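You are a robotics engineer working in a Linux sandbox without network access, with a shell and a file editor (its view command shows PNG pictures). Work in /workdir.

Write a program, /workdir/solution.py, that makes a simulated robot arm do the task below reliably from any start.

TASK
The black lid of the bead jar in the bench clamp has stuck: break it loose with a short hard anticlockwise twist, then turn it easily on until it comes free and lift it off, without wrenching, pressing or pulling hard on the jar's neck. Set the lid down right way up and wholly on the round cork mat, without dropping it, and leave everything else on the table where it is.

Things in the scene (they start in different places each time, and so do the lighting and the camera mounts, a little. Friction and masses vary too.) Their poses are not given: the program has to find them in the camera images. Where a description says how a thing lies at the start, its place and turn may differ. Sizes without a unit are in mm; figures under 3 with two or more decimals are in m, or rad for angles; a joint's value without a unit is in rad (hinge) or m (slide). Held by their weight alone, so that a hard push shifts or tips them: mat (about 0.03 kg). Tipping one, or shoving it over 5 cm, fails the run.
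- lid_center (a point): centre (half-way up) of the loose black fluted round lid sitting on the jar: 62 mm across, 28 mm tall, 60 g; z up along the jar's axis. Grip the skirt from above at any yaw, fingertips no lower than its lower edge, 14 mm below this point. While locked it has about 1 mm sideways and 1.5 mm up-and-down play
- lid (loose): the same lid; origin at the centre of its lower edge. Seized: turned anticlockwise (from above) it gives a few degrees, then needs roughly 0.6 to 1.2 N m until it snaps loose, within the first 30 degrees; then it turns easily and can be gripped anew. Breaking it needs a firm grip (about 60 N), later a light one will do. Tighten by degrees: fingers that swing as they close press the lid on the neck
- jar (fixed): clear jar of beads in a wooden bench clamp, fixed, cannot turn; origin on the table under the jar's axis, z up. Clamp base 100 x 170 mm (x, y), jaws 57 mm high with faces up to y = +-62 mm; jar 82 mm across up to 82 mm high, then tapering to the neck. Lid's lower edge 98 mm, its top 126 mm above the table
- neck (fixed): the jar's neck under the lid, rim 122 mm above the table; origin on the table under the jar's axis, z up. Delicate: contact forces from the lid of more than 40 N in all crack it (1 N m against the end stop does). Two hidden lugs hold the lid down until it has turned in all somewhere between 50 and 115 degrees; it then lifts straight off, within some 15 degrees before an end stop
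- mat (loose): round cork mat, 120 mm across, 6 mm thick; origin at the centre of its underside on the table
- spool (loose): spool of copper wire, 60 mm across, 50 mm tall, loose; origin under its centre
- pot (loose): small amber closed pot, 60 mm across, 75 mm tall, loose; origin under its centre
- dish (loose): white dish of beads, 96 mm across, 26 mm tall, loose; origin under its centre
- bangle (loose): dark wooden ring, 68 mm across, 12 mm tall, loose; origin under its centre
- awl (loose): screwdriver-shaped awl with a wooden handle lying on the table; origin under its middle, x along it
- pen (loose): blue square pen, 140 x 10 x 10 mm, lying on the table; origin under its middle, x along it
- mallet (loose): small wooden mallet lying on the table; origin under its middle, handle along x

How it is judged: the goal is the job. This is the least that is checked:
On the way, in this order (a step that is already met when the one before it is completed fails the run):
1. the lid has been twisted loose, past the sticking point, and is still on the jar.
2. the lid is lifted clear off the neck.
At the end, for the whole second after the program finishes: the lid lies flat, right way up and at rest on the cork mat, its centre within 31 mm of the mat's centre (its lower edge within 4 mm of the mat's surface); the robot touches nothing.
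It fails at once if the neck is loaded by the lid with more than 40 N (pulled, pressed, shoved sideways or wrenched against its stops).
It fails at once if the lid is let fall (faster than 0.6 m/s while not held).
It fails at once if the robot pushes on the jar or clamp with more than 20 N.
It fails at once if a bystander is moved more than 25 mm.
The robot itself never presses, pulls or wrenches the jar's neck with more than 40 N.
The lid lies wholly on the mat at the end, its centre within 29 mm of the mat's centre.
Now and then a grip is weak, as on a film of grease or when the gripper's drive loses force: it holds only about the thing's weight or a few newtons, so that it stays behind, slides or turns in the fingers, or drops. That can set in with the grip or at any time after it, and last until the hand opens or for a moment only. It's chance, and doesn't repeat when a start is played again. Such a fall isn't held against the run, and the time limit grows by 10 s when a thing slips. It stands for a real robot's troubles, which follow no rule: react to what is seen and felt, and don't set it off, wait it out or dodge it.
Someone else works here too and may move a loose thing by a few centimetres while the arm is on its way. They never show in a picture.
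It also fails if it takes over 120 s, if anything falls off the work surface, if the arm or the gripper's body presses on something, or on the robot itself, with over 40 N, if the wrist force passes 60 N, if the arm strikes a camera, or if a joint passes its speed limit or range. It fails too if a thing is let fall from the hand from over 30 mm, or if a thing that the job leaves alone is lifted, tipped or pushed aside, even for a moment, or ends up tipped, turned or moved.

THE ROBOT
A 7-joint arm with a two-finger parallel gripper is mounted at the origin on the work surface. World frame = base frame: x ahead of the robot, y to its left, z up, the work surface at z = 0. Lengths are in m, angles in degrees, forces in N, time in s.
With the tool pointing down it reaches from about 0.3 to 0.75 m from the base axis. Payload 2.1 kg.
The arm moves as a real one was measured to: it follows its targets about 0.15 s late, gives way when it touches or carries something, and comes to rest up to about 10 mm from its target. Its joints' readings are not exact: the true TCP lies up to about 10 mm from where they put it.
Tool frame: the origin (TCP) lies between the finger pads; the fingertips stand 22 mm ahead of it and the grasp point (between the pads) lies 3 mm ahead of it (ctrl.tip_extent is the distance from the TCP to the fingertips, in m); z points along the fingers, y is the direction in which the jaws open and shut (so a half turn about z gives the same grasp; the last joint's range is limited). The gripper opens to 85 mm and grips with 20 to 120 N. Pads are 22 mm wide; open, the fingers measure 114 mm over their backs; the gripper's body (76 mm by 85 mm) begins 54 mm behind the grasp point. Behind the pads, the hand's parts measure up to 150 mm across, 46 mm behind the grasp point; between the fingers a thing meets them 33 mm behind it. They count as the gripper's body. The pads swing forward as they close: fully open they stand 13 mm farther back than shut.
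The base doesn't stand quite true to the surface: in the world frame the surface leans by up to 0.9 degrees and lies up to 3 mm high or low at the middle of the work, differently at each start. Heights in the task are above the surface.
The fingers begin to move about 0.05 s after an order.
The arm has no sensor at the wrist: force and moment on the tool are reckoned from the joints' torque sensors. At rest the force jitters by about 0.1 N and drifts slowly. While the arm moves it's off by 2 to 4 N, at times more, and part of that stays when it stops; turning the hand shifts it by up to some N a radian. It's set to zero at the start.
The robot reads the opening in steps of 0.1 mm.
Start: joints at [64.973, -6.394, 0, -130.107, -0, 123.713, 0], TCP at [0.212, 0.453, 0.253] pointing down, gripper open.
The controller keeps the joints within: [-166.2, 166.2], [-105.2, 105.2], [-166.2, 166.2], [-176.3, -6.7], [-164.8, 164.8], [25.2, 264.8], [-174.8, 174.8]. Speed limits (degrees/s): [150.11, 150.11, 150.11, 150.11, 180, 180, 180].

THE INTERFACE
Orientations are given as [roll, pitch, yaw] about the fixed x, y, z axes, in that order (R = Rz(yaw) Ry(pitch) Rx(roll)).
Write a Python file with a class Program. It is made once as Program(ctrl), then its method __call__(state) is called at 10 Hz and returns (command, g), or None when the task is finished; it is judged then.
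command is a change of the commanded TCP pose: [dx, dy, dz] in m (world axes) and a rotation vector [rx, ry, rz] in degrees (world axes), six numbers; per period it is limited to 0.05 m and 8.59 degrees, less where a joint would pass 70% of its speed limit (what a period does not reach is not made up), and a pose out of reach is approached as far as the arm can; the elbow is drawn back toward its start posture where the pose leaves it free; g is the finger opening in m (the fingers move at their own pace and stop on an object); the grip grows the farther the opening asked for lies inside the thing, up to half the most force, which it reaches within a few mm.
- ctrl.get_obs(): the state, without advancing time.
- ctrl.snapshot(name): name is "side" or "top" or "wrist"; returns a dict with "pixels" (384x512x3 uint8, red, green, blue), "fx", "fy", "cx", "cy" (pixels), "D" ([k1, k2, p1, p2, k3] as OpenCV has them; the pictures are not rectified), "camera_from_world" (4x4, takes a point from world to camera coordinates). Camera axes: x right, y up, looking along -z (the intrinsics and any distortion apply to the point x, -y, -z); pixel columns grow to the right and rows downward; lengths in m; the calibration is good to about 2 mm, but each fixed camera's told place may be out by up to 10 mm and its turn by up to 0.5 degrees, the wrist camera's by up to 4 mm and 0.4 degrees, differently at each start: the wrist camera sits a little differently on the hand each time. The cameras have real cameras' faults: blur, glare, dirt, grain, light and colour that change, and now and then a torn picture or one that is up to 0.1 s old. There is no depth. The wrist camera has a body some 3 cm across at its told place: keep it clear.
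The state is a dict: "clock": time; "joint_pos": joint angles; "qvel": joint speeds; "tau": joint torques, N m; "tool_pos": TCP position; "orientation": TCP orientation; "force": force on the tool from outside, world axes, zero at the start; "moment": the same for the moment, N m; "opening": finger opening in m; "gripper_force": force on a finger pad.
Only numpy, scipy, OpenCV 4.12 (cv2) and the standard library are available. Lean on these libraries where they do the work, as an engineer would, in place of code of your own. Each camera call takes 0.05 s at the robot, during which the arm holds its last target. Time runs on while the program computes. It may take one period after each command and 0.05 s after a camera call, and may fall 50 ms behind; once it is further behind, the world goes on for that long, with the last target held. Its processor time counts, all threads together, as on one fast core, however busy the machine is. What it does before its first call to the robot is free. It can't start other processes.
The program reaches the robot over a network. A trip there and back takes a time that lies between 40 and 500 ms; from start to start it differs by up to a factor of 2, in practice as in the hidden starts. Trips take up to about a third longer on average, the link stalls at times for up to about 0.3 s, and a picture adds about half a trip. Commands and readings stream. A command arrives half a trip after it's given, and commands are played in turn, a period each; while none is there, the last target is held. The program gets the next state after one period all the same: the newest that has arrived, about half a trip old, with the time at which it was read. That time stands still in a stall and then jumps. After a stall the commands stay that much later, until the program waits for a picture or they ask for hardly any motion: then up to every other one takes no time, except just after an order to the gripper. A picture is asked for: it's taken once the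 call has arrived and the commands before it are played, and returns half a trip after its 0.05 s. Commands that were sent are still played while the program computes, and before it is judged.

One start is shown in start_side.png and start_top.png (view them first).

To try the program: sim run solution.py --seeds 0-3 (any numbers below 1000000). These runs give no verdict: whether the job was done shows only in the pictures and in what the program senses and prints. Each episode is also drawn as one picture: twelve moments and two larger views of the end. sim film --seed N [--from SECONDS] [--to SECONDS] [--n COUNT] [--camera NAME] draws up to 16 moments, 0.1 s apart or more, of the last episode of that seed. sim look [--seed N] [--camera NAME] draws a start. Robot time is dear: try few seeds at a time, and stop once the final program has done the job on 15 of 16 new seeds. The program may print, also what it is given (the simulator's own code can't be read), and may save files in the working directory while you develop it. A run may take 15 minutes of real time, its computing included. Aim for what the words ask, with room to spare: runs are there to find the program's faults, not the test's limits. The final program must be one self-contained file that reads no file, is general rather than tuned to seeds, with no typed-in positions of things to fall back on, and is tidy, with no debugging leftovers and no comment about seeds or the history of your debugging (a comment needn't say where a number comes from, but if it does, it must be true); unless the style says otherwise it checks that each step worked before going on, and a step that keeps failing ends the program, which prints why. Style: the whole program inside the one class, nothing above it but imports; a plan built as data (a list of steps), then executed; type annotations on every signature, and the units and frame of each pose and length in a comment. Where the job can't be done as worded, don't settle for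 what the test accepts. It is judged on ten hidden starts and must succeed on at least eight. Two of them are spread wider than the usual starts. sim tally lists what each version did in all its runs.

View /workdir/start_side.png

View /workdir/start_top.png

```bash
cd /workdir; ls -la; sim --help; nproc; python3 -c "import cv2, scipy, numpy; print(cv2.__version__, scipy.__version__, numpy.__version__)"
```

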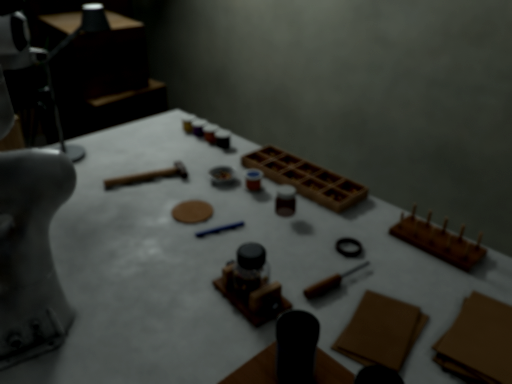

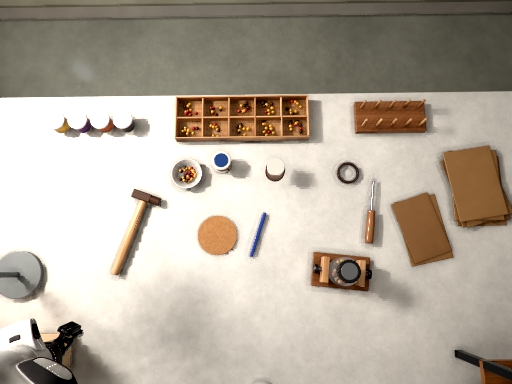

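```text
total 404
drwxr-xr-x  3 agent agent   4096 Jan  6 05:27 .
drwxr-xr-x 23 root  root    4096 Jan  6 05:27 ..
drwxr-xr-x  2 agent agent   4096 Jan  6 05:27 pics
-rw-r--r--  1 agent agent 179157 Jan  1  1970 start_side.png
-rw-r--r--  1 agent agent 219926 Jan  1  1970 start_top.png
usage: sim [-h] {run,look,film,tally} ...

positional arguments:
  {run,look,film,tally}

options:
  -h, --help            show this help message and exit
4
4.12.0 1.16.1 2.3.5
```

```bash
cd /workdir; sim run --help; sim look --help; sim film --help; sim tally --help; ls pics; for s in 1 2 3; do sim look --seed $s; done
```

```text
usage: sim run [-h] [--seeds SEEDS] [--film] program

positional arguments:
  program

options:
  -h, --help     show this help message and exit
  --seeds SEEDS
  --film
usage: sim look [-h] [--seed SEED] [--camera CAMERA]

options:
  -h, --help       show this help message and exit
  --seed SEED
  --camera CAMERA
usage: sim film [-h] [--seed SEED] [--from START] [--to STOP] [--n N]
                [--camera CAMERA]

options:
  -h, --help       show this help message and exit
  --seed SEED
  --from START
  --to STOP
  --n N
  --camera CAMERA
usage: sim tally [-h] [program]

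positional arguments:
  program

options:
  -h, --help  show this help message and exit
picture: /workdir/pics/look_1.png
picture: /workdir/pics/look_2.png
picture: /workdir/pics/look_3.png
```

View /workdir/pics/look_1.png

View /workdir/pics/look_2.png

View /workdir/pics/look_3.png

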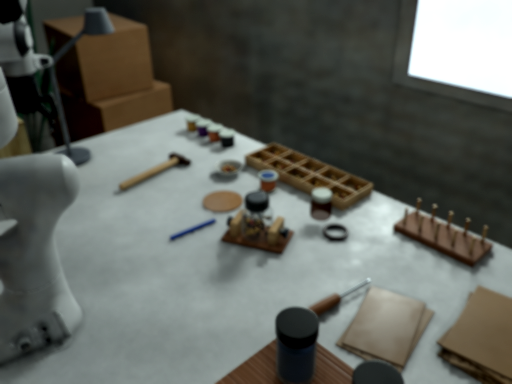

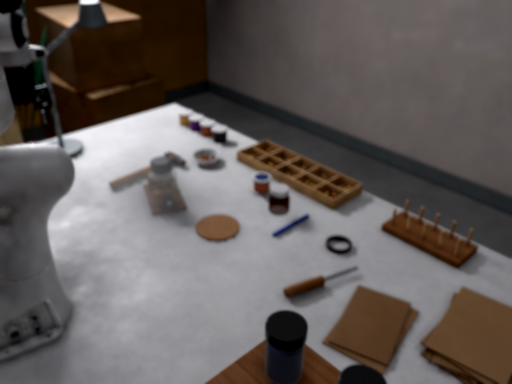

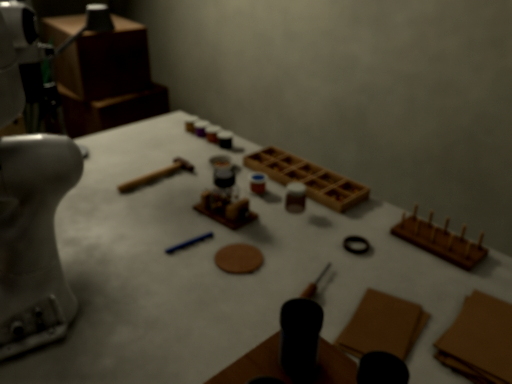

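```bash
cd /workdir; mkdir -p dev data; cat > dev/probe0.py <<'E'
import numpy as np, pickle, time, os
class Program:
    def __init__(self, ctrl):
        self.c=ctrl; self.n=0
        print([a for a in dir(ctrl) if not a.startswith('_')], ctrl.tip_extent)
    def __call__(self, s):
        self.n+=1
        if self.n==1:
            print(s)
            d={}
            for k in ('top','side','wrist'):
                d[k]=self.c.snapshot(k)
                print(k,{a:b for a,b in d[k].items() if a!='pixels'}, self.c.get_obs()['clock'])
            d['s']=s
            pickle.dump(d,open('data/p0_%d.pkl'%int(time.time()*1000),'wb'))
        print(s['clock'])
        if self.n>4: return None
        return np.zeros(6),0.085
E
sim run dev/probe0.py --seeds 0; ls data pics
for s in 1 2 3 4 5 6 7 8 9 10 11 12; do sim look --seed $s --camera top; done; ls pics
```

```text
seed 0: ran (3.41 s)
  peaks (forces smoothed over 0.04 s; joint_speed as a share of its limit): {'wrist_N': 0.04, 'joint_speed': 0.0}
  printed:
    ['PlanningError', 'get_obs', 'snapshot', 'tip_extent'] 0.022
    {'clock': 0.0, 'joint_pos': array([ 6.49732637e+01, -6.43164723e+00,  2.67759298e-04, -1.30191199e+02,
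           -1.33605268e-05,  1.23714119e+02,  2.64973892e-04]), 'qvel': array([-0.04201818, -0.01501836, -0.01958309,  0.03383675,  0.03592913,
            0.05127945,  0.01260873]), 'tau': array([ -0.15813682, -27.04418603,  -0.20076002,  23.0046322 ,
             0.65516359,   2.4340303 ,   0.09847756]), 'tool_pos': array([0.21129557, 0.45257862, 0.25297934]), 'orientation': array([1.79999959e+02, 4.54327668e-02, 6.49732722e+01]), 'force': array([0., 0., 0.]), 'moment': array([-0.00223334, -0.00144461, -0.0033593 ]), 'gripper_force': 0.0, 'opening': 0.08542799999999999}
    top {'fx': 407.28000000000003, 'fy': 407.28000000000003, 'cx': 253.74, 'cy': 197.18, 'D': array([-0.0003,  0.    ,  0.    ,  0.    ,  0.    ]), 'camera_from_world': array([[-0.0288765 , -0.99952465, -0.01079948,  0.00781265],
           [ 0.97917722, -0.03045725,  0.20070955, -0.59846017],
           [-0.20094306, -0.00477882,  0.97959127, -1.11699825],
           [ 0.        ,  0.        ,  0.        ,  1.        ]])} 0.3417
    side {'fx': 487.0613333333333, 'fy': 486.6453333333333, 'cx': 249.81466666666668, 'cy': 186.8493333333333, 'D': array([0., 0., 0., 0., 0.]), 'camera_from_world': array([[ 7.50097369e-01, -6.61326735e-01, -9.41934982e-04,
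            -4.47906104e-01],
           [ 3.17806367e-01,  3.59216076e-01,  8.77475312e-01,
            -2.62046431e-01],
           [-5.79959525e-01, -6.58491276e-01,  4.79620881e-01,
            -1.02912943e+00],
           [ 0.00000000e+00,  0.00000000e+00,  0.00000000e+00,
             1.00000000e+00]])} 0.825
    wrist {'fx': 187.11617792421742, 'fy': 186.69232289950577, 'cx': 253.93110378912684, 'cy': 190.43087314662273, 'D': array([0., 0., 0., 0., 0.]), 'camera_from_world': array([[-9.06326959e-01,  4.22577034e-01,  3.06500781e-04,
            -4.40476262e-03],
           [-4.05717931e-01, -8.69964918e-01, -2.80274869e-01,
             5.15809669e-01],
           [-1.18171078e-01, -2.54145023e-01,  9.59919738e-01,
            -2.39717247e-01],
           [ 0.00000000e+00,  0.00000000e+00,  0.00000000e+00,
             1.00000000e+00]])} 1.375
    0.0
    1.4417
    1.5583
    1.675
    1.7417
seed 0 drawn, picture: /workdir/pics/film_1_0.png
1 run
data:
p0_1799213354866.pkl

pics:
film_1_0.png
look_1.png
look_2.png
look_3.png
picture: /workdir/pics/look_4.png
picture: /workdir/pics/look_5.png
picture: /workdir/pics/look_6.png
picture: /workdir/pics/look_7.png
picture: /workdir/pics/look_8.png
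picture: /workdir/pics/look_9.png
picture: /workdir/pics/look_10.png
picture: /workdir/pics/look_11.png
picture: /workdir/pics/look_12.png
picture: /workdir/pics/look_13.png
picture: /workdir/pics/look_14.png
picture: /workdir/pics/look_15.png
film_1_0.png
look_1.png
look_10.png
look_11.png
look_12.png
look_13.png
look_14.png
look_15.png
look_2.png
look_3.png
look_4.png
look_5.png
look_6.png
look_7.png
look_8.png
look_9.png
```

```bash
cd /workdir; cat > dev/m.py <<'E'
import cv2,sys,numpy as np
out=sys.argv[1]; cols=int(sys.argv[2]); ims=[cv2.imread(f) for f in sys.argv[3:]]
while len(ims)%cols: ims.append(np.zeros_like(ims[0]))
cv2.imwrite(out,np.vstack([np.hstack(ims[i:i+cols]) for i in range(0,len(ims),cols)]))
E
python3 dev/m.py /tmp/a.png 3 pics/look_{4,5,6,7,8,9}.png; python3 dev/m.py /tmp/b.png 3 pics/look_{10,11,12,13,14,15}.png
python3 -c "
import pickle,glob,cv2,numpy as np
from scipy.spatial.transform import Rotation as R
d=pickle.load(open(glob.glob('data/p0*')[0],'rb'))
cv2.imwrite('/tmp/w.png',cv2.resize(d['wrist']['pixels'][:,:,::-1],None,fx=2,fy=2))
for k in ('top','side','wrist'): print(np.linalg.inv(d[k]['camera_from_world']).round(4))
T=np.eye(4);T[:3,:3]=R.from_euler('xyz',d['s']['orientation'],degrees=True).as_matrix();T[:3,3]=d['s']['tool_pos']
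print((np.linalg.inv(T)@np.linalg.inv(d['wrist']['camera_from_world'])).round(4))
"
```

View /tmp/a.png

View /tmp/b.png

View /tmp/w.png

View /workdir/pics/film_1_0.png

```text
[[-0.0289  0.9792 -0.2009  0.3618]
 [-0.9995 -0.0305 -0.0048 -0.0158]
 [-0.0108  0.2007  0.9796  1.2144]
 [ 0.      0.      0.      1.    ]]
[[ 7.501e-01  3.178e-01 -5.800e-01 -1.776e-01]
 [-6.613e-01  3.592e-01 -6.585e-01 -8.798e-01]
 [-9.000e-04  8.775e-01  4.796e-01  7.231e-01]
 [ 0.000e+00  0.000e+00  0.000e+00  1.000e+00]]
[[-9.063e-01 -4.057e-01 -1.182e-01  1.770e-01]
 [ 4.226e-01 -8.700e-01 -2.541e-01  3.897e-01]
 [ 3.000e-04 -2.803e-01  9.599e-01  3.747e-01]
 [ 0.000e+00  0.000e+00  0.000e+00  1.000e+00]]
[[-5.000e-04 -9.597e-01 -2.810e-01 -7.160e-02]
 [-1.000e+00  4.000e-04  4.000e-04 -4.500e-03]
 [-3.000e-04  2.810e-01 -9.597e-01 -1.216e-01]
 [ 0.000e+00  0.000e+00  0.000e+00  1.000e+00]]
```

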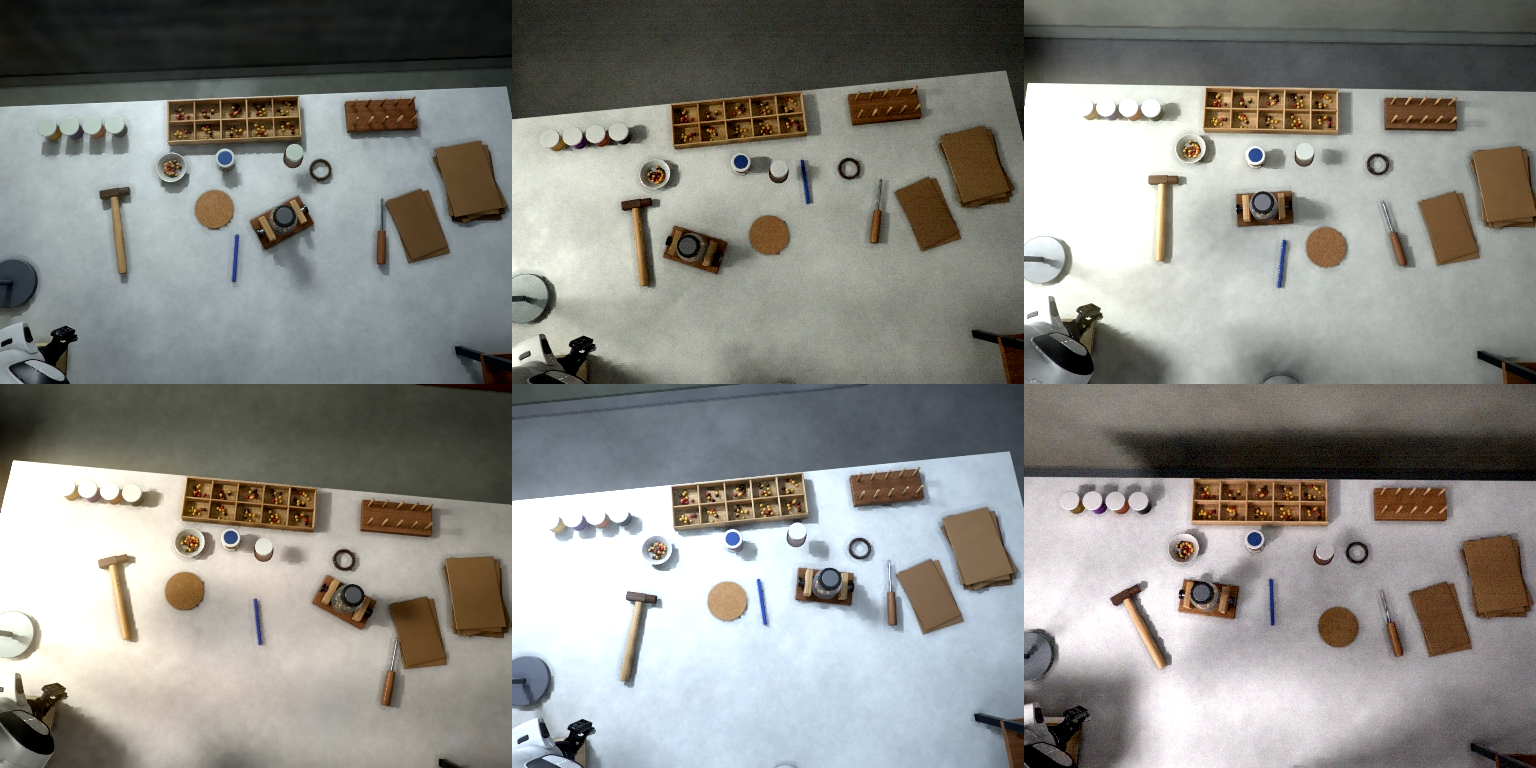

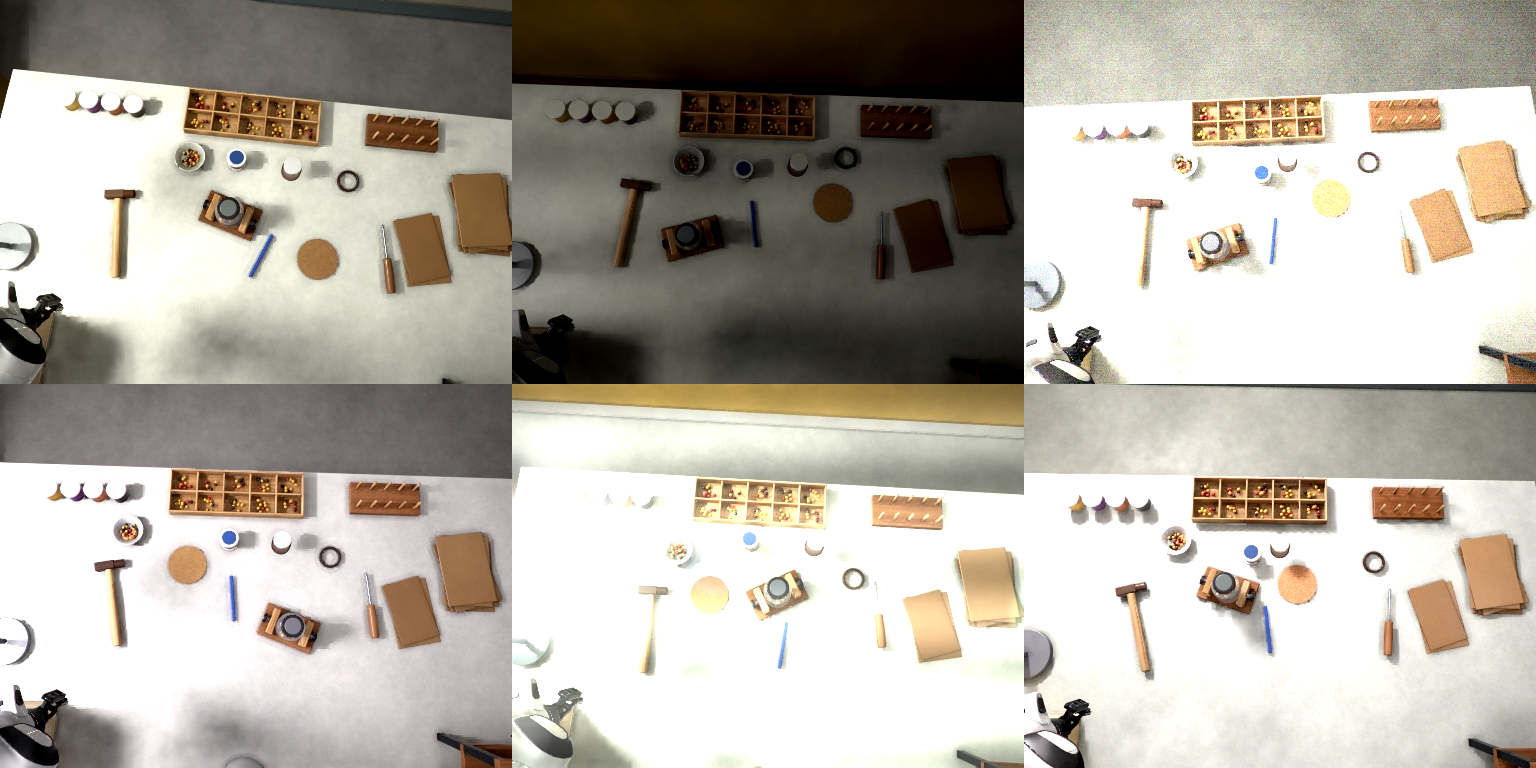

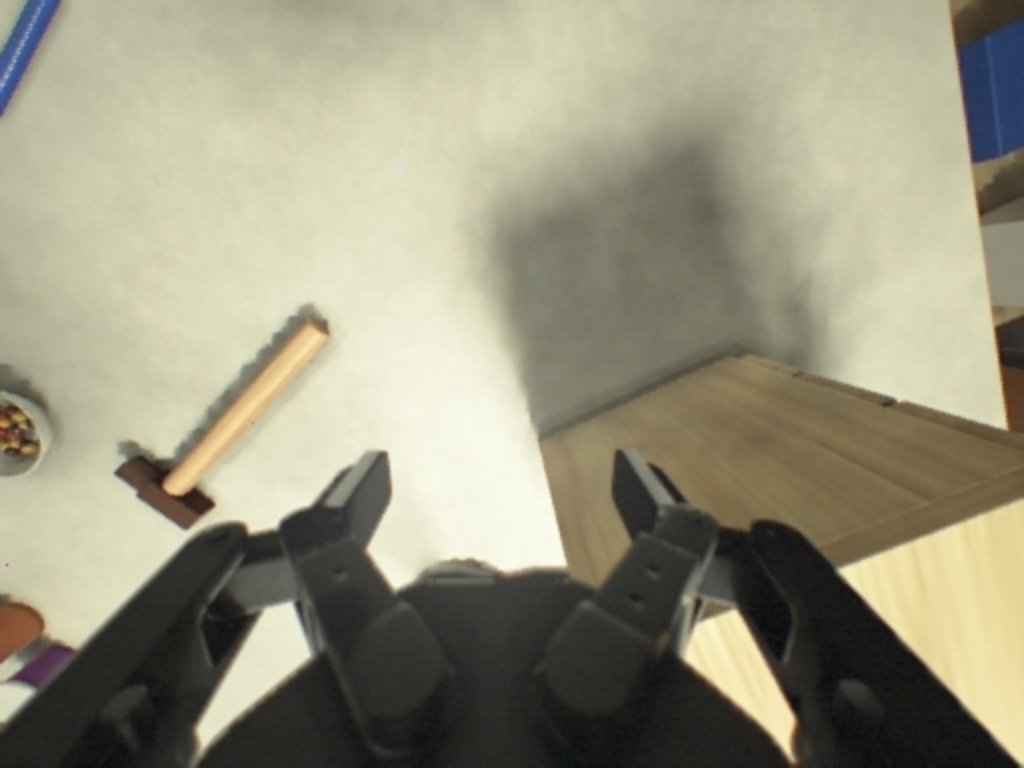

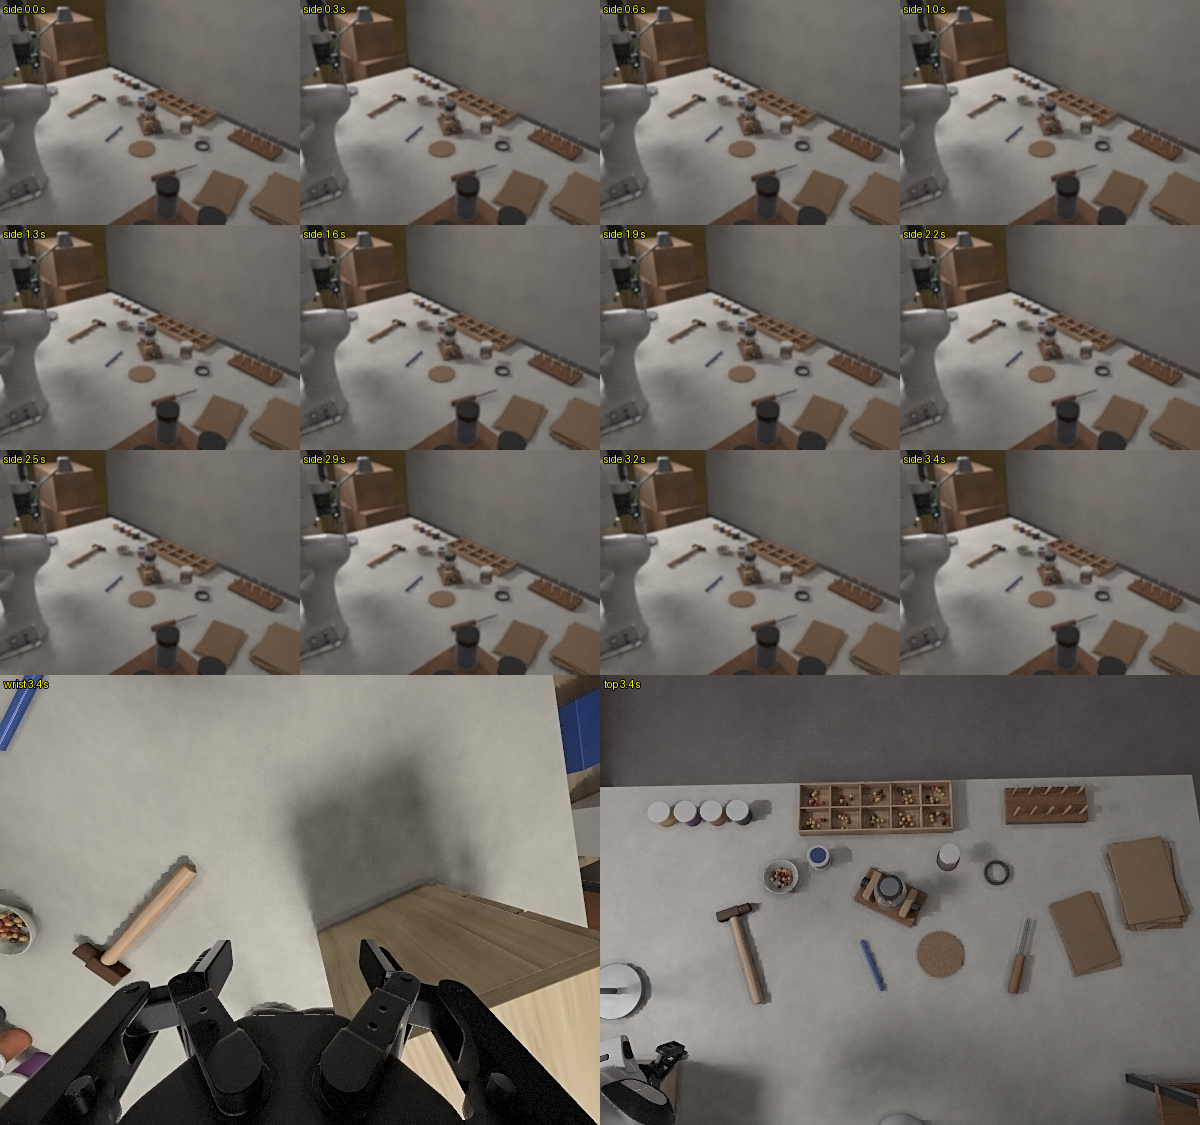

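```bash
cd /workdir; mkdir -p data/top; for i in $(seq 1 12); do cp pics/look_$((i+3)).png data/top/$i.png; done
for s in $(seq 13 60); do f=$(sim look --seed $s --camera top | sed 's/picture: //'); mv $f data/top/$s.png; done; ls data/top | wc -l
cat > dev/det0.py <<'E'
import cv2,numpy as np,pickle,glob,time
d=pickle.load(open(glob.glob('data/p0*')[0],'rb'))
def project(s,P):
    T=np.diag([1,-1,-1,1])@s['camera_from_world']
    K=np.array([[s['fx'],0,s['cx']],[0,s['fy'],s['cy']],[0,0,1]])
    c=P@T[:3,:3].T+T[:3,3]
    return c[...,:2]/c[...,2:]*[s['fx'],s['fy']]+[s['cx'],s['cy']]
def rect(s,z,lo,hi,res):
    X,Y=np.meshgrid(np.arange(lo[0],hi[0],res),np.arange(lo[1],hi[1],res),indexing='ij')
    uv=project(s,np.dstack([X,Y,np.full_like(X,z)])).astype(np.float32)
    return cv2.remap(s['pixels'].astype(np.float32),uv,None,cv2.INTER_LINEAR,borderMode=cv2.BORDER_REPLICATE),X,Y
def roundness(im,r):
    im=cv2.GaussianBlur(im,(0,0),1.0)
    gx=cv2.Sobel(im,-1,1,0)/8; gy=cv2.Sobel(im,-1,0,1)/8
    a=(gx*gx-gy*gy).sum(2); b=(2*gx*gy).sum(2); e=(gx*gx+gy*gy).sum(2)
    n=e+4*np.median(e)+1
    k=int(r+4); y,x=np.mgrid[-k:k+1,-k:k+1]; rr=np.hypot(x,y); t=np.arctan2(y,x)
    w=np.exp(-0.5*((rr-r)/0.8)**2); w/=w.sum()
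    return cv2.filter2D(a/n,-1,w*np.cos(2*t))+cv2.filter2D(b/n,-1,w*np.sin(2*t))
def ring(f,r0,r1):
    k=int(r1+1); y,x=np.mgrid[-k:k+1,-k:k+1]; rr=np.hypot(x,y); w=((rr>=r0)&(rr<=r1)).astype(np.float32)
    return cv2.filter2D(f,-1,w/w.sum())
def warm(im):
    im=cv2.GaussianBlur(im,(0,0),1.5)+8
    w=np.log(im[...,0]/im[...,2]); return w-np.median(w)
tiles=[]
for i in range(1,61):
    s=dict(d['top']); s['pixels']=cv2.imread(f'data/top/{i}.png')[:,:,::-1].copy()
    out=s['pixels'][:,:,::-1].copy(); res=.0025; line=f'{i:2d}'
    for name,r,z in (('mat',.06,.006),('lid',.031,.126)):
        im,X,Y=rect(s,z,(.25,-.5),(.8,.5),res)
        ro=roundness(im,r/res); w=warm(im); wb=np.clip(w/0.12,0,1)
        if name=='mat': c=ring(wb,0,.05/res)
        else:
            g=im.mean(2); dark=np.clip((1-g/np.median(g))/0.15,0,1)
            c=np.clip(ring(wb,.045/res,.075/res)/.35,0,1)*ring(dark,0,.024/res)
        sc=ro*c
        j=np.unravel_index(sc.argmax(),sc.shape); s2=sc.copy(); s2[np.hypot(X-X[j],Y-Y[j])<.04]=0
        line+=f' | {name} {X[j]:.3f} {Y[j]:6.3f} sc {sc[j]:.2f} ro {ro[j]:.2f} c {c[j]:.2f} 2nd {s2.max():.2f}'
        uv=project(s,np.array([X[j],Y[j],z])); cv2.circle(out,tuple(int(v) for v in uv),int(r*380),(0,255,0) if name=='mat' else (0,0,255),1)
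    print(line); tiles.append(out[110:310,100:420])
for k in range(2): cv2.imwrite(f'/tmp/t{k}.png',np.vstack([np.hstack(tiles[i:i+5]) for i in range(30*k,30*k+30,5)]))
E
python3 dev/det0.py
```

View /tmp/t0.png

View /tmp/t1.png

```text
60
 1 | mat 0.575  0.110 sc 0.94 ro 0.94 c 1.00 2nd 0.49 | lid 0.533 -0.090 sc 0.87 ro 0.87 c 1.00 2nd 0.49
 2 | mat 0.495 -0.017 sc 0.91 ro 0.91 c 1.00 2nd 0.43 | lid 0.458  0.200 sc 0.83 ro 0.83 c 1.00 2nd 0.47
 3 | mat 0.455 -0.147 sc 0.95 ro 0.95 c 1.00 2nd 0.51 | lid 0.573  0.030 sc 0.87 ro 0.87 c 1.00 2nd 0.79
 4 | mat 0.585  0.200 sc 0.95 ro 0.95 c 1.00 2nd 0.49 | lid 0.538 -0.275 sc 0.88 ro 0.88 c 1.00 2nd 0.80
 5 | mat 0.553  0.105 sc 0.95 ro 0.95 c 1.00 2nd 0.35 | lid 0.588 -0.185 sc 0.91 ro 0.91 c 1.00 2nd 0.82
 6 | mat 0.468 -0.185 sc 0.95 ro 0.95 c 1.00 2nd 0.47 | lid 0.558  0.195 sc 0.81 ro 0.81 c 1.00 2nd 0.50
 7 | mat 0.420 -0.192 sc 0.96 ro 0.96 c 1.00 2nd 0.51 | lid 0.558  0.060 sc 0.87 ro 0.87 c 1.00 2nd 0.44
 8 | mat 0.588 -0.212 sc 0.94 ro 0.94 c 1.00 2nd 0.39 | lid 0.490  0.205 sc 0.74 ro 0.74 c 1.00 2nd 0.55
 9 | mat 0.600 -0.170 sc 0.94 ro 0.94 c 1.00 2nd 0.39 | lid 0.468  0.170 sc 0.51 ro 0.87 c 0.59 2nd 0.42
10 | mat 0.668  0.190 sc 0.95 ro 0.95 c 1.00 2nd 0.41 | lid 0.460 -0.110 sc 0.88 ro 0.88 c 1.00 2nd 0.47
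11 | mat 0.575  0.160 sc 0.95 ro 0.95 c 1.00 2nd 0.46 | lid 0.568 -0.042 sc 0.91 ro 0.91 c 1.00 2nd 0.48
12 | mat 0.603 -0.065 sc 0.92 ro 0.92 c 1.00 2nd 0.40 | lid 0.585  0.138 sc 0.91 ro 0.91 c 1.00 2nd 0.73
13 | mat 0.558  0.150 sc 0.96 ro 0.96 c 1.00 2nd 0.41 | lid 0.518 -0.050 sc 0.85 ro 0.85 c 1.00 2nd 0.54
14 | mat 0.608 -0.070 sc 0.93 ro 0.93 c 1.00 2nd 0.42 | lid 0.458  0.068 sc 0.85 ro 0.85 c 1.00 2nd 0.44
15 | mat 0.505 -0.112 sc 0.97 ro 0.97 c 1.00 2nd 0.41 | lid 0.563  0.113 sc 0.83 ro 0.83 c 1.00 2nd 0.57
16 | mat 0.598  0.150 sc 0.94 ro 0.94 c 1.00 2nd 0.44 | lid 0.540 -0.205 sc 0.91 ro 0.91 c 1.00 2nd 0.52
17 | mat 0.443 -0.162 sc 0.98 ro 0.98 c 1.00 2nd 0.37 | lid 0.608  0.078 sc 0.84 ro 0.84 c 1.00 2nd 0.50
18 | mat 0.538 -0.192 sc 0.96 ro 0.96 c 1.00 2nd 0.36 | lid 0.445  0.208 sc 0.85 ro 0.87 c 0.98 2nd 0.56
19 | mat 0.480 -0.192 sc 0.97 ro 0.97 c 1.00 2nd 0.45 | lid 0.550  0.175 sc 0.85 ro 0.85 c 1.00 2nd 0.43
20 | mat 0.468 -0.162 sc 0.90 ro 0.90 c 1.00 2nd 0.30 | lid 0.453  0.035 sc 0.84 ro 0.84 c 1.00 2nd 0.63
21 | mat 0.553 -0.135 sc 0.97 ro 0.97 c 1.00 2nd 0.50 | lid 0.605  0.215 sc 0.90 ro 0.90 c 1.00 2nd 0.51
22 | mat 0.593 -0.005 sc 0.88 ro 0.88 c 1.00 2nd 0.37 | lid 0.625  0.190 sc 0.89 ro 0.89 c 1.00 2nd 0.44
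23 | mat 0.563 -0.147 sc 0.95 ro 0.95 c 1.00 2nd 0.52 | lid 0.515  0.125 sc 0.84 ro 0.84 c 1.00 2nd 0.46
24 | mat 0.578  0.153 sc 0.96 ro 0.96 c 1.00 2nd 0.44 | lid 0.408 -0.247 sc 0.89 ro 0.89 c 1.00 2nd 0.57
25 | mat 0.465  0.160 sc 0.95 ro 0.95 c 1.00 2nd 0.39 | lid 0.638 -0.267 sc 0.91 ro 0.91 c 1.00 2nd 0.57
26 | mat 0.625  0.118 sc 0.97 ro 0.97 c 1.00 2nd 0.39 | lid 0.583 -0.155 sc 0.90 ro 0.90 c 1.00 2nd 0.81
27 | mat 0.653 -0.070 sc 0.91 ro 0.91 c 1.00 2nd 0.46 | lid 0.575  0.175 sc 0.83 ro 0.83 c 1.00 2nd 0.50
28 | mat 0.550 -0.097 sc 0.95 ro 0.95 c 1.00 2nd 0.37 | lid 0.563  0.168 sc 0.73 ro 0.73 c 1.00 2nd 0.40
29 | mat 0.415  0.113 sc 0.93 ro 0.93 c 1.00 2nd 0.69 | lid 0.585 -0.135 sc 0.87 ro 0.87 c 1.00 2nd 0.46
30 | mat 0.510 -0.187 sc 0.96 ro 0.96 c 1.00 2nd 0.41 | lid 0.568  0.105 sc 0.85 ro 0.85 c 1.00 2nd 0.47
31 | mat 0.515  0.123 sc 0.90 ro 0.90 c 1.00 2nd 0.38 | lid 0.593 -0.195 sc 0.86 ro 0.86 c 1.00 2nd 0.45
32 | mat 0.655 -0.100 sc 0.96 ro 0.96 c 1.00 2nd 0.48 | lid 0.455  0.263 sc 0.73 ro 0.73 c 1.00 2nd 0.40
33 | mat 0.523 -0.255 sc 0.96 ro 0.96 c 1.00 2nd 0.41 | lid 0.475  0.050 sc 0.87 ro 0.87 c 1.00 2nd 0.51
34 | mat 0.390  0.193 sc 0.95 ro 0.95 c 1.00 2nd 0.44 | lid 0.598 -0.157 sc 0.85 ro 0.85 c 1.00 2nd 0.53
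35 | mat 0.533 -0.217 sc 0.96 ro 0.96 c 1.00 2nd 0.57 | lid 0.450  0.045 sc 0.89 ro 0.89 c 1.00 2nd 0.38
36 | mat 0.575  0.103 sc 0.97 ro 0.97 c 1.00 2nd 0.42 | lid 0.528 -0.120 sc 0.89 ro 0.89 c 1.00 2nd 0.49
37 | mat 0.433  0.183 sc 0.95 ro 0.95 c 1.00 2nd 0.48 | lid 0.538 -0.285 sc 0.90 ro 0.90 c 1.00 2nd 0.57
38 | mat 0.638 -0.195 sc 0.89 ro 0.89 c 1.00 2nd 0.69 | lid 0.468  0.023 sc 0.89 ro 0.89 c 1.00 2nd 0.57
39 | mat 0.575  0.150 sc 0.96 ro 0.96 c 1.00 2nd 0.40 | lid 0.475 -0.060 sc 0.90 ro 0.90 c 1.00 2nd 0.57
40 | mat 0.428 -0.207 sc 0.98 ro 0.98 c 1.00 2nd 0.42 | lid 0.428  0.140 sc 0.93 ro 0.93 c 1.00 2nd 0.44
41 | mat 0.678  0.070 sc 0.96 ro 0.96 c 1.00 2nd 0.41 | lid 0.608 -0.272 sc 0.89 ro 0.89 c 1.00 2nd 0.51
42 | mat 0.595 -0.095 sc 0.90 ro 0.90 c 1.00 2nd 0.51 | lid 0.480  0.030 sc 0.89 ro 0.89 c 1.00 2nd 0.60
43 | mat 0.588  0.143 sc 0.95 ro 0.95 c 1.00 2nd 0.48 | lid 0.528 -0.210 sc 0.82 ro 0.82 c 1.00 2nd 0.48
44 | mat 0.515 -0.142 sc 0.93 ro 0.93 c 1.00 2nd 0.48 | lid 0.518  0.088 sc 0.88 ro 0.88 c 1.00 2nd 0.51
45 | mat 0.463 -0.165 sc 0.90 ro 0.90 c 1.00 2nd 0.39 | lid 0.518  0.100 sc 0.91 ro 0.91 c 1.00 2nd 0.46
46 | mat 0.578 -0.002 sc 0.95 ro 0.95 c 1.00 2nd 0.49 | lid 0.590 -0.277 sc 0.73 ro 0.73 c 1.00 2nd 0.51
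47 | mat 0.568  0.168 sc 0.92 ro 0.92 c 1.00 2nd 0.43 | lid 0.678 -0.182 sc 0.77 ro 0.77 c 1.00 2nd 0.45
48 | mat 0.655 -0.025 sc 0.95 ro 0.95 c 1.00 2nd 0.46 | lid 0.493  0.248 sc 0.90 ro 0.90 c 1.00 2nd 0.53
49 | mat 0.428 -0.100 sc 0.95 ro 0.95 c 1.00 2nd 0.41 | lid 0.468  0.198 sc 0.88 ro 0.88 c 1.00 2nd 0.42
50 | mat 0.533  0.213 sc 0.95 ro 0.95 c 1.00 2nd 0.41 | lid 0.575 -0.205 sc 0.70 ro 0.70 c 1.00 2nd 0.47
51 | mat 0.630  0.010 sc 0.93 ro 0.93 c 1.00 2nd 0.49 | lid 0.410 -0.217 sc 0.87 ro 0.87 c 1.00 2nd 0.53
52 | mat 0.555 -0.090 sc 0.90 ro 0.90 c 1.00 2nd 0.53 | lid 0.518  0.103 sc 0.84 ro 0.84 c 1.00 2nd 0.52
53 | mat 0.535  0.300 sc 0.95 ro 0.95 c 1.00 2nd 0.60 | lid 0.455 -0.005 sc 0.91 ro 0.91 c 1.00 2nd 0.66
54 | mat 0.448  0.188 sc 0.95 ro 0.95 c 1.00 2nd 0.44 | lid 0.560 -0.045 sc 0.92 ro 0.92 c 1.00 2nd 0.51
55 | mat 0.608  0.280 sc 0.93 ro 0.93 c 1.00 2nd 0.43 | lid 0.555 -0.172 sc 0.88 ro 0.88 c 1.00 2nd 0.52
56 | mat 0.460  0.180 sc 0.97 ro 0.97 c 1.00 2nd 0.40 | lid 0.633 -0.077 sc 0.90 ro 0.91 c 0.99 2nd 0.49
57 | mat 0.633  0.053 sc 0.93 ro 0.93 c 1.00 2nd 0.41 | lid 0.553 -0.182 sc 0.86 ro 0.86 c 1.00 2nd 0.40
58 | mat 0.433 -0.067 sc 0.96 ro 0.96 c 1.00 2nd 0.50 | lid 0.623  0.230 sc 0.86 ro 0.86 c 1.00 2nd 0.48
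59 | mat 0.460 -0.205 sc 0.93 ro 0.93 c 1.00 2nd 0.40 | lid 0.470  0.110 sc 0.85 ro 0.85 c 1.00 2nd 0.52
60 | mat 0.495  0.000 sc 0.97 ro 0.97 c 1.00 2nd 0.41 | lid 0.565 -0.180 sc 0.71 ro 0.71 c 1.00 2nd 0.52
```

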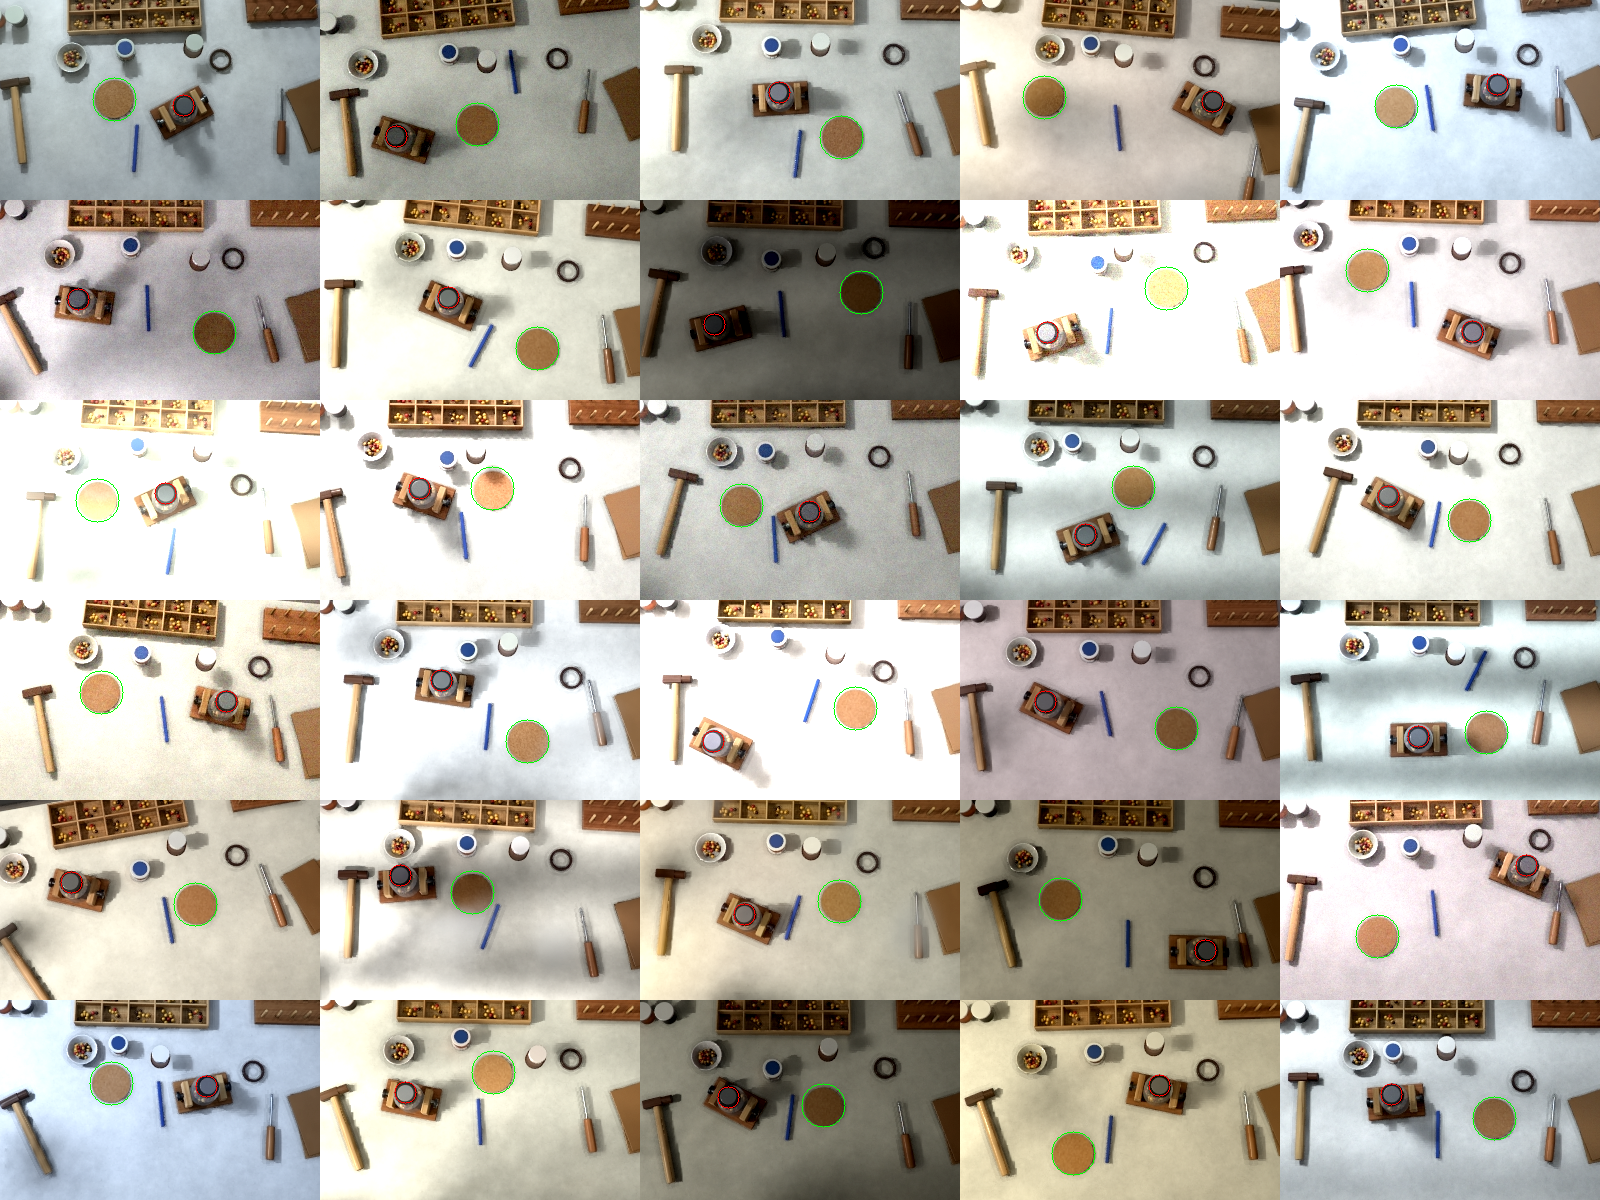

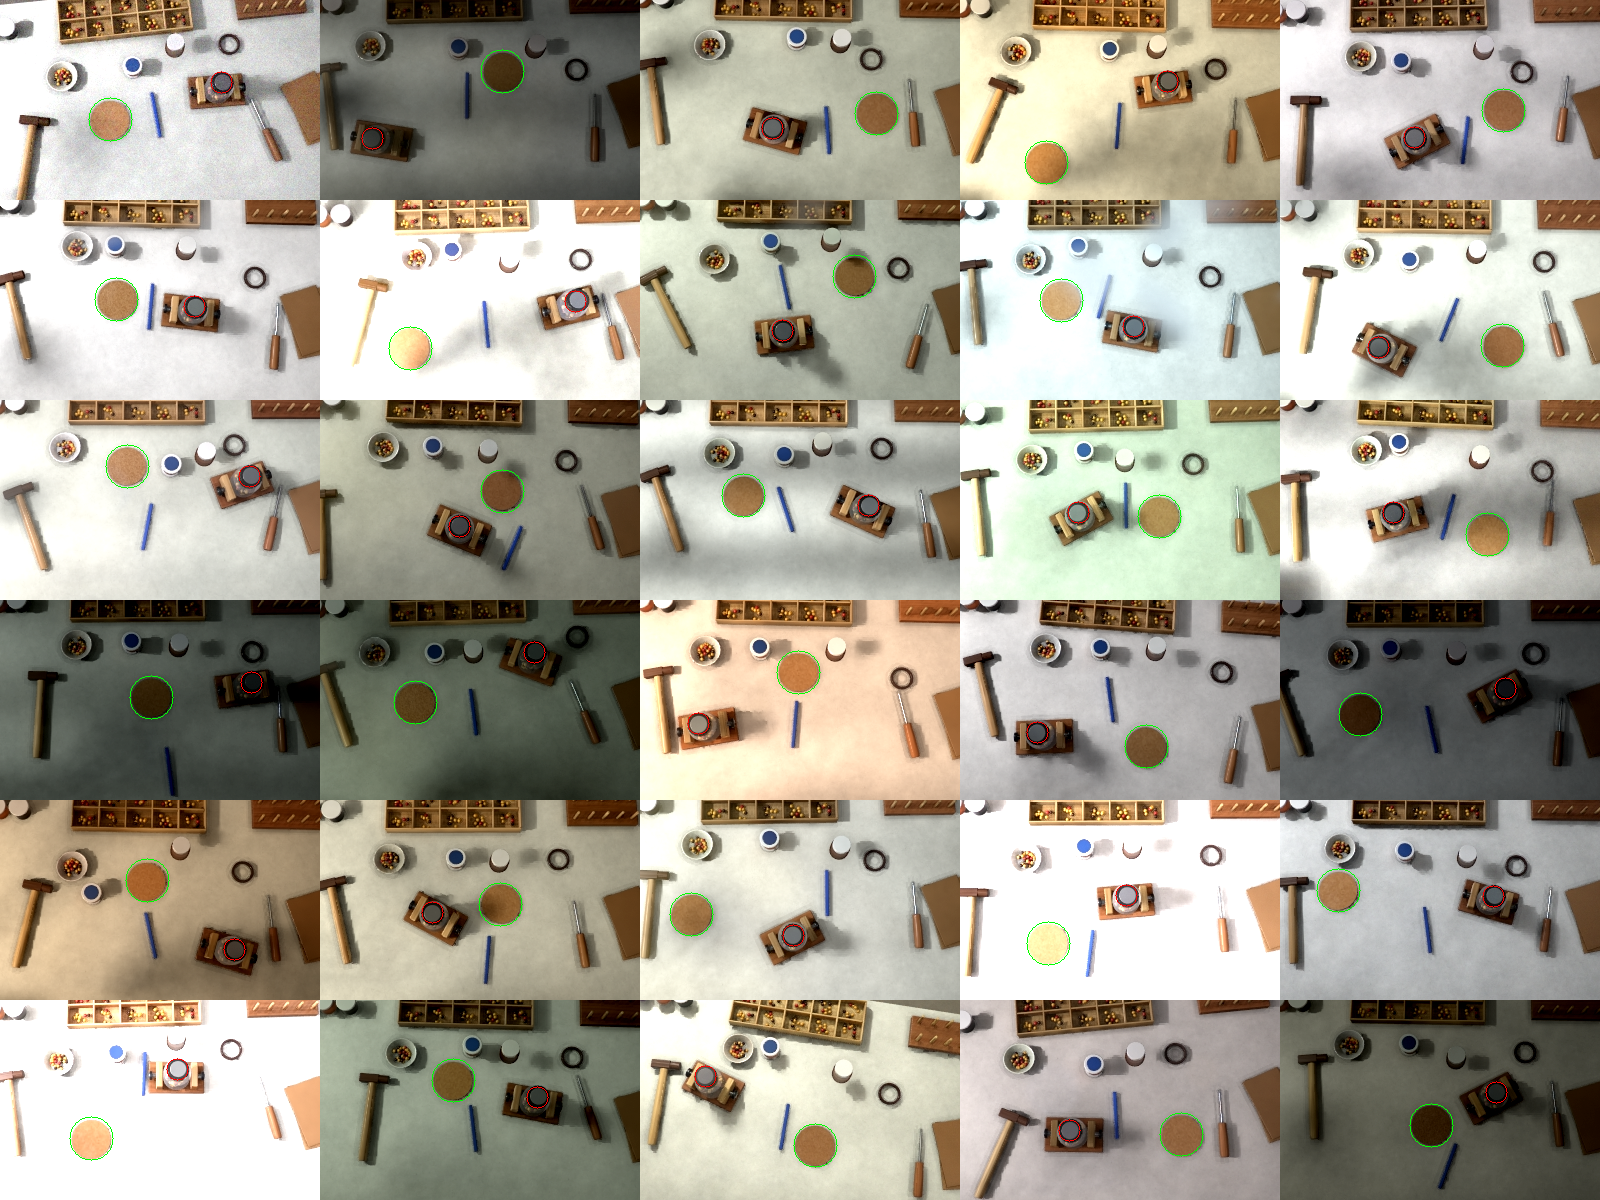

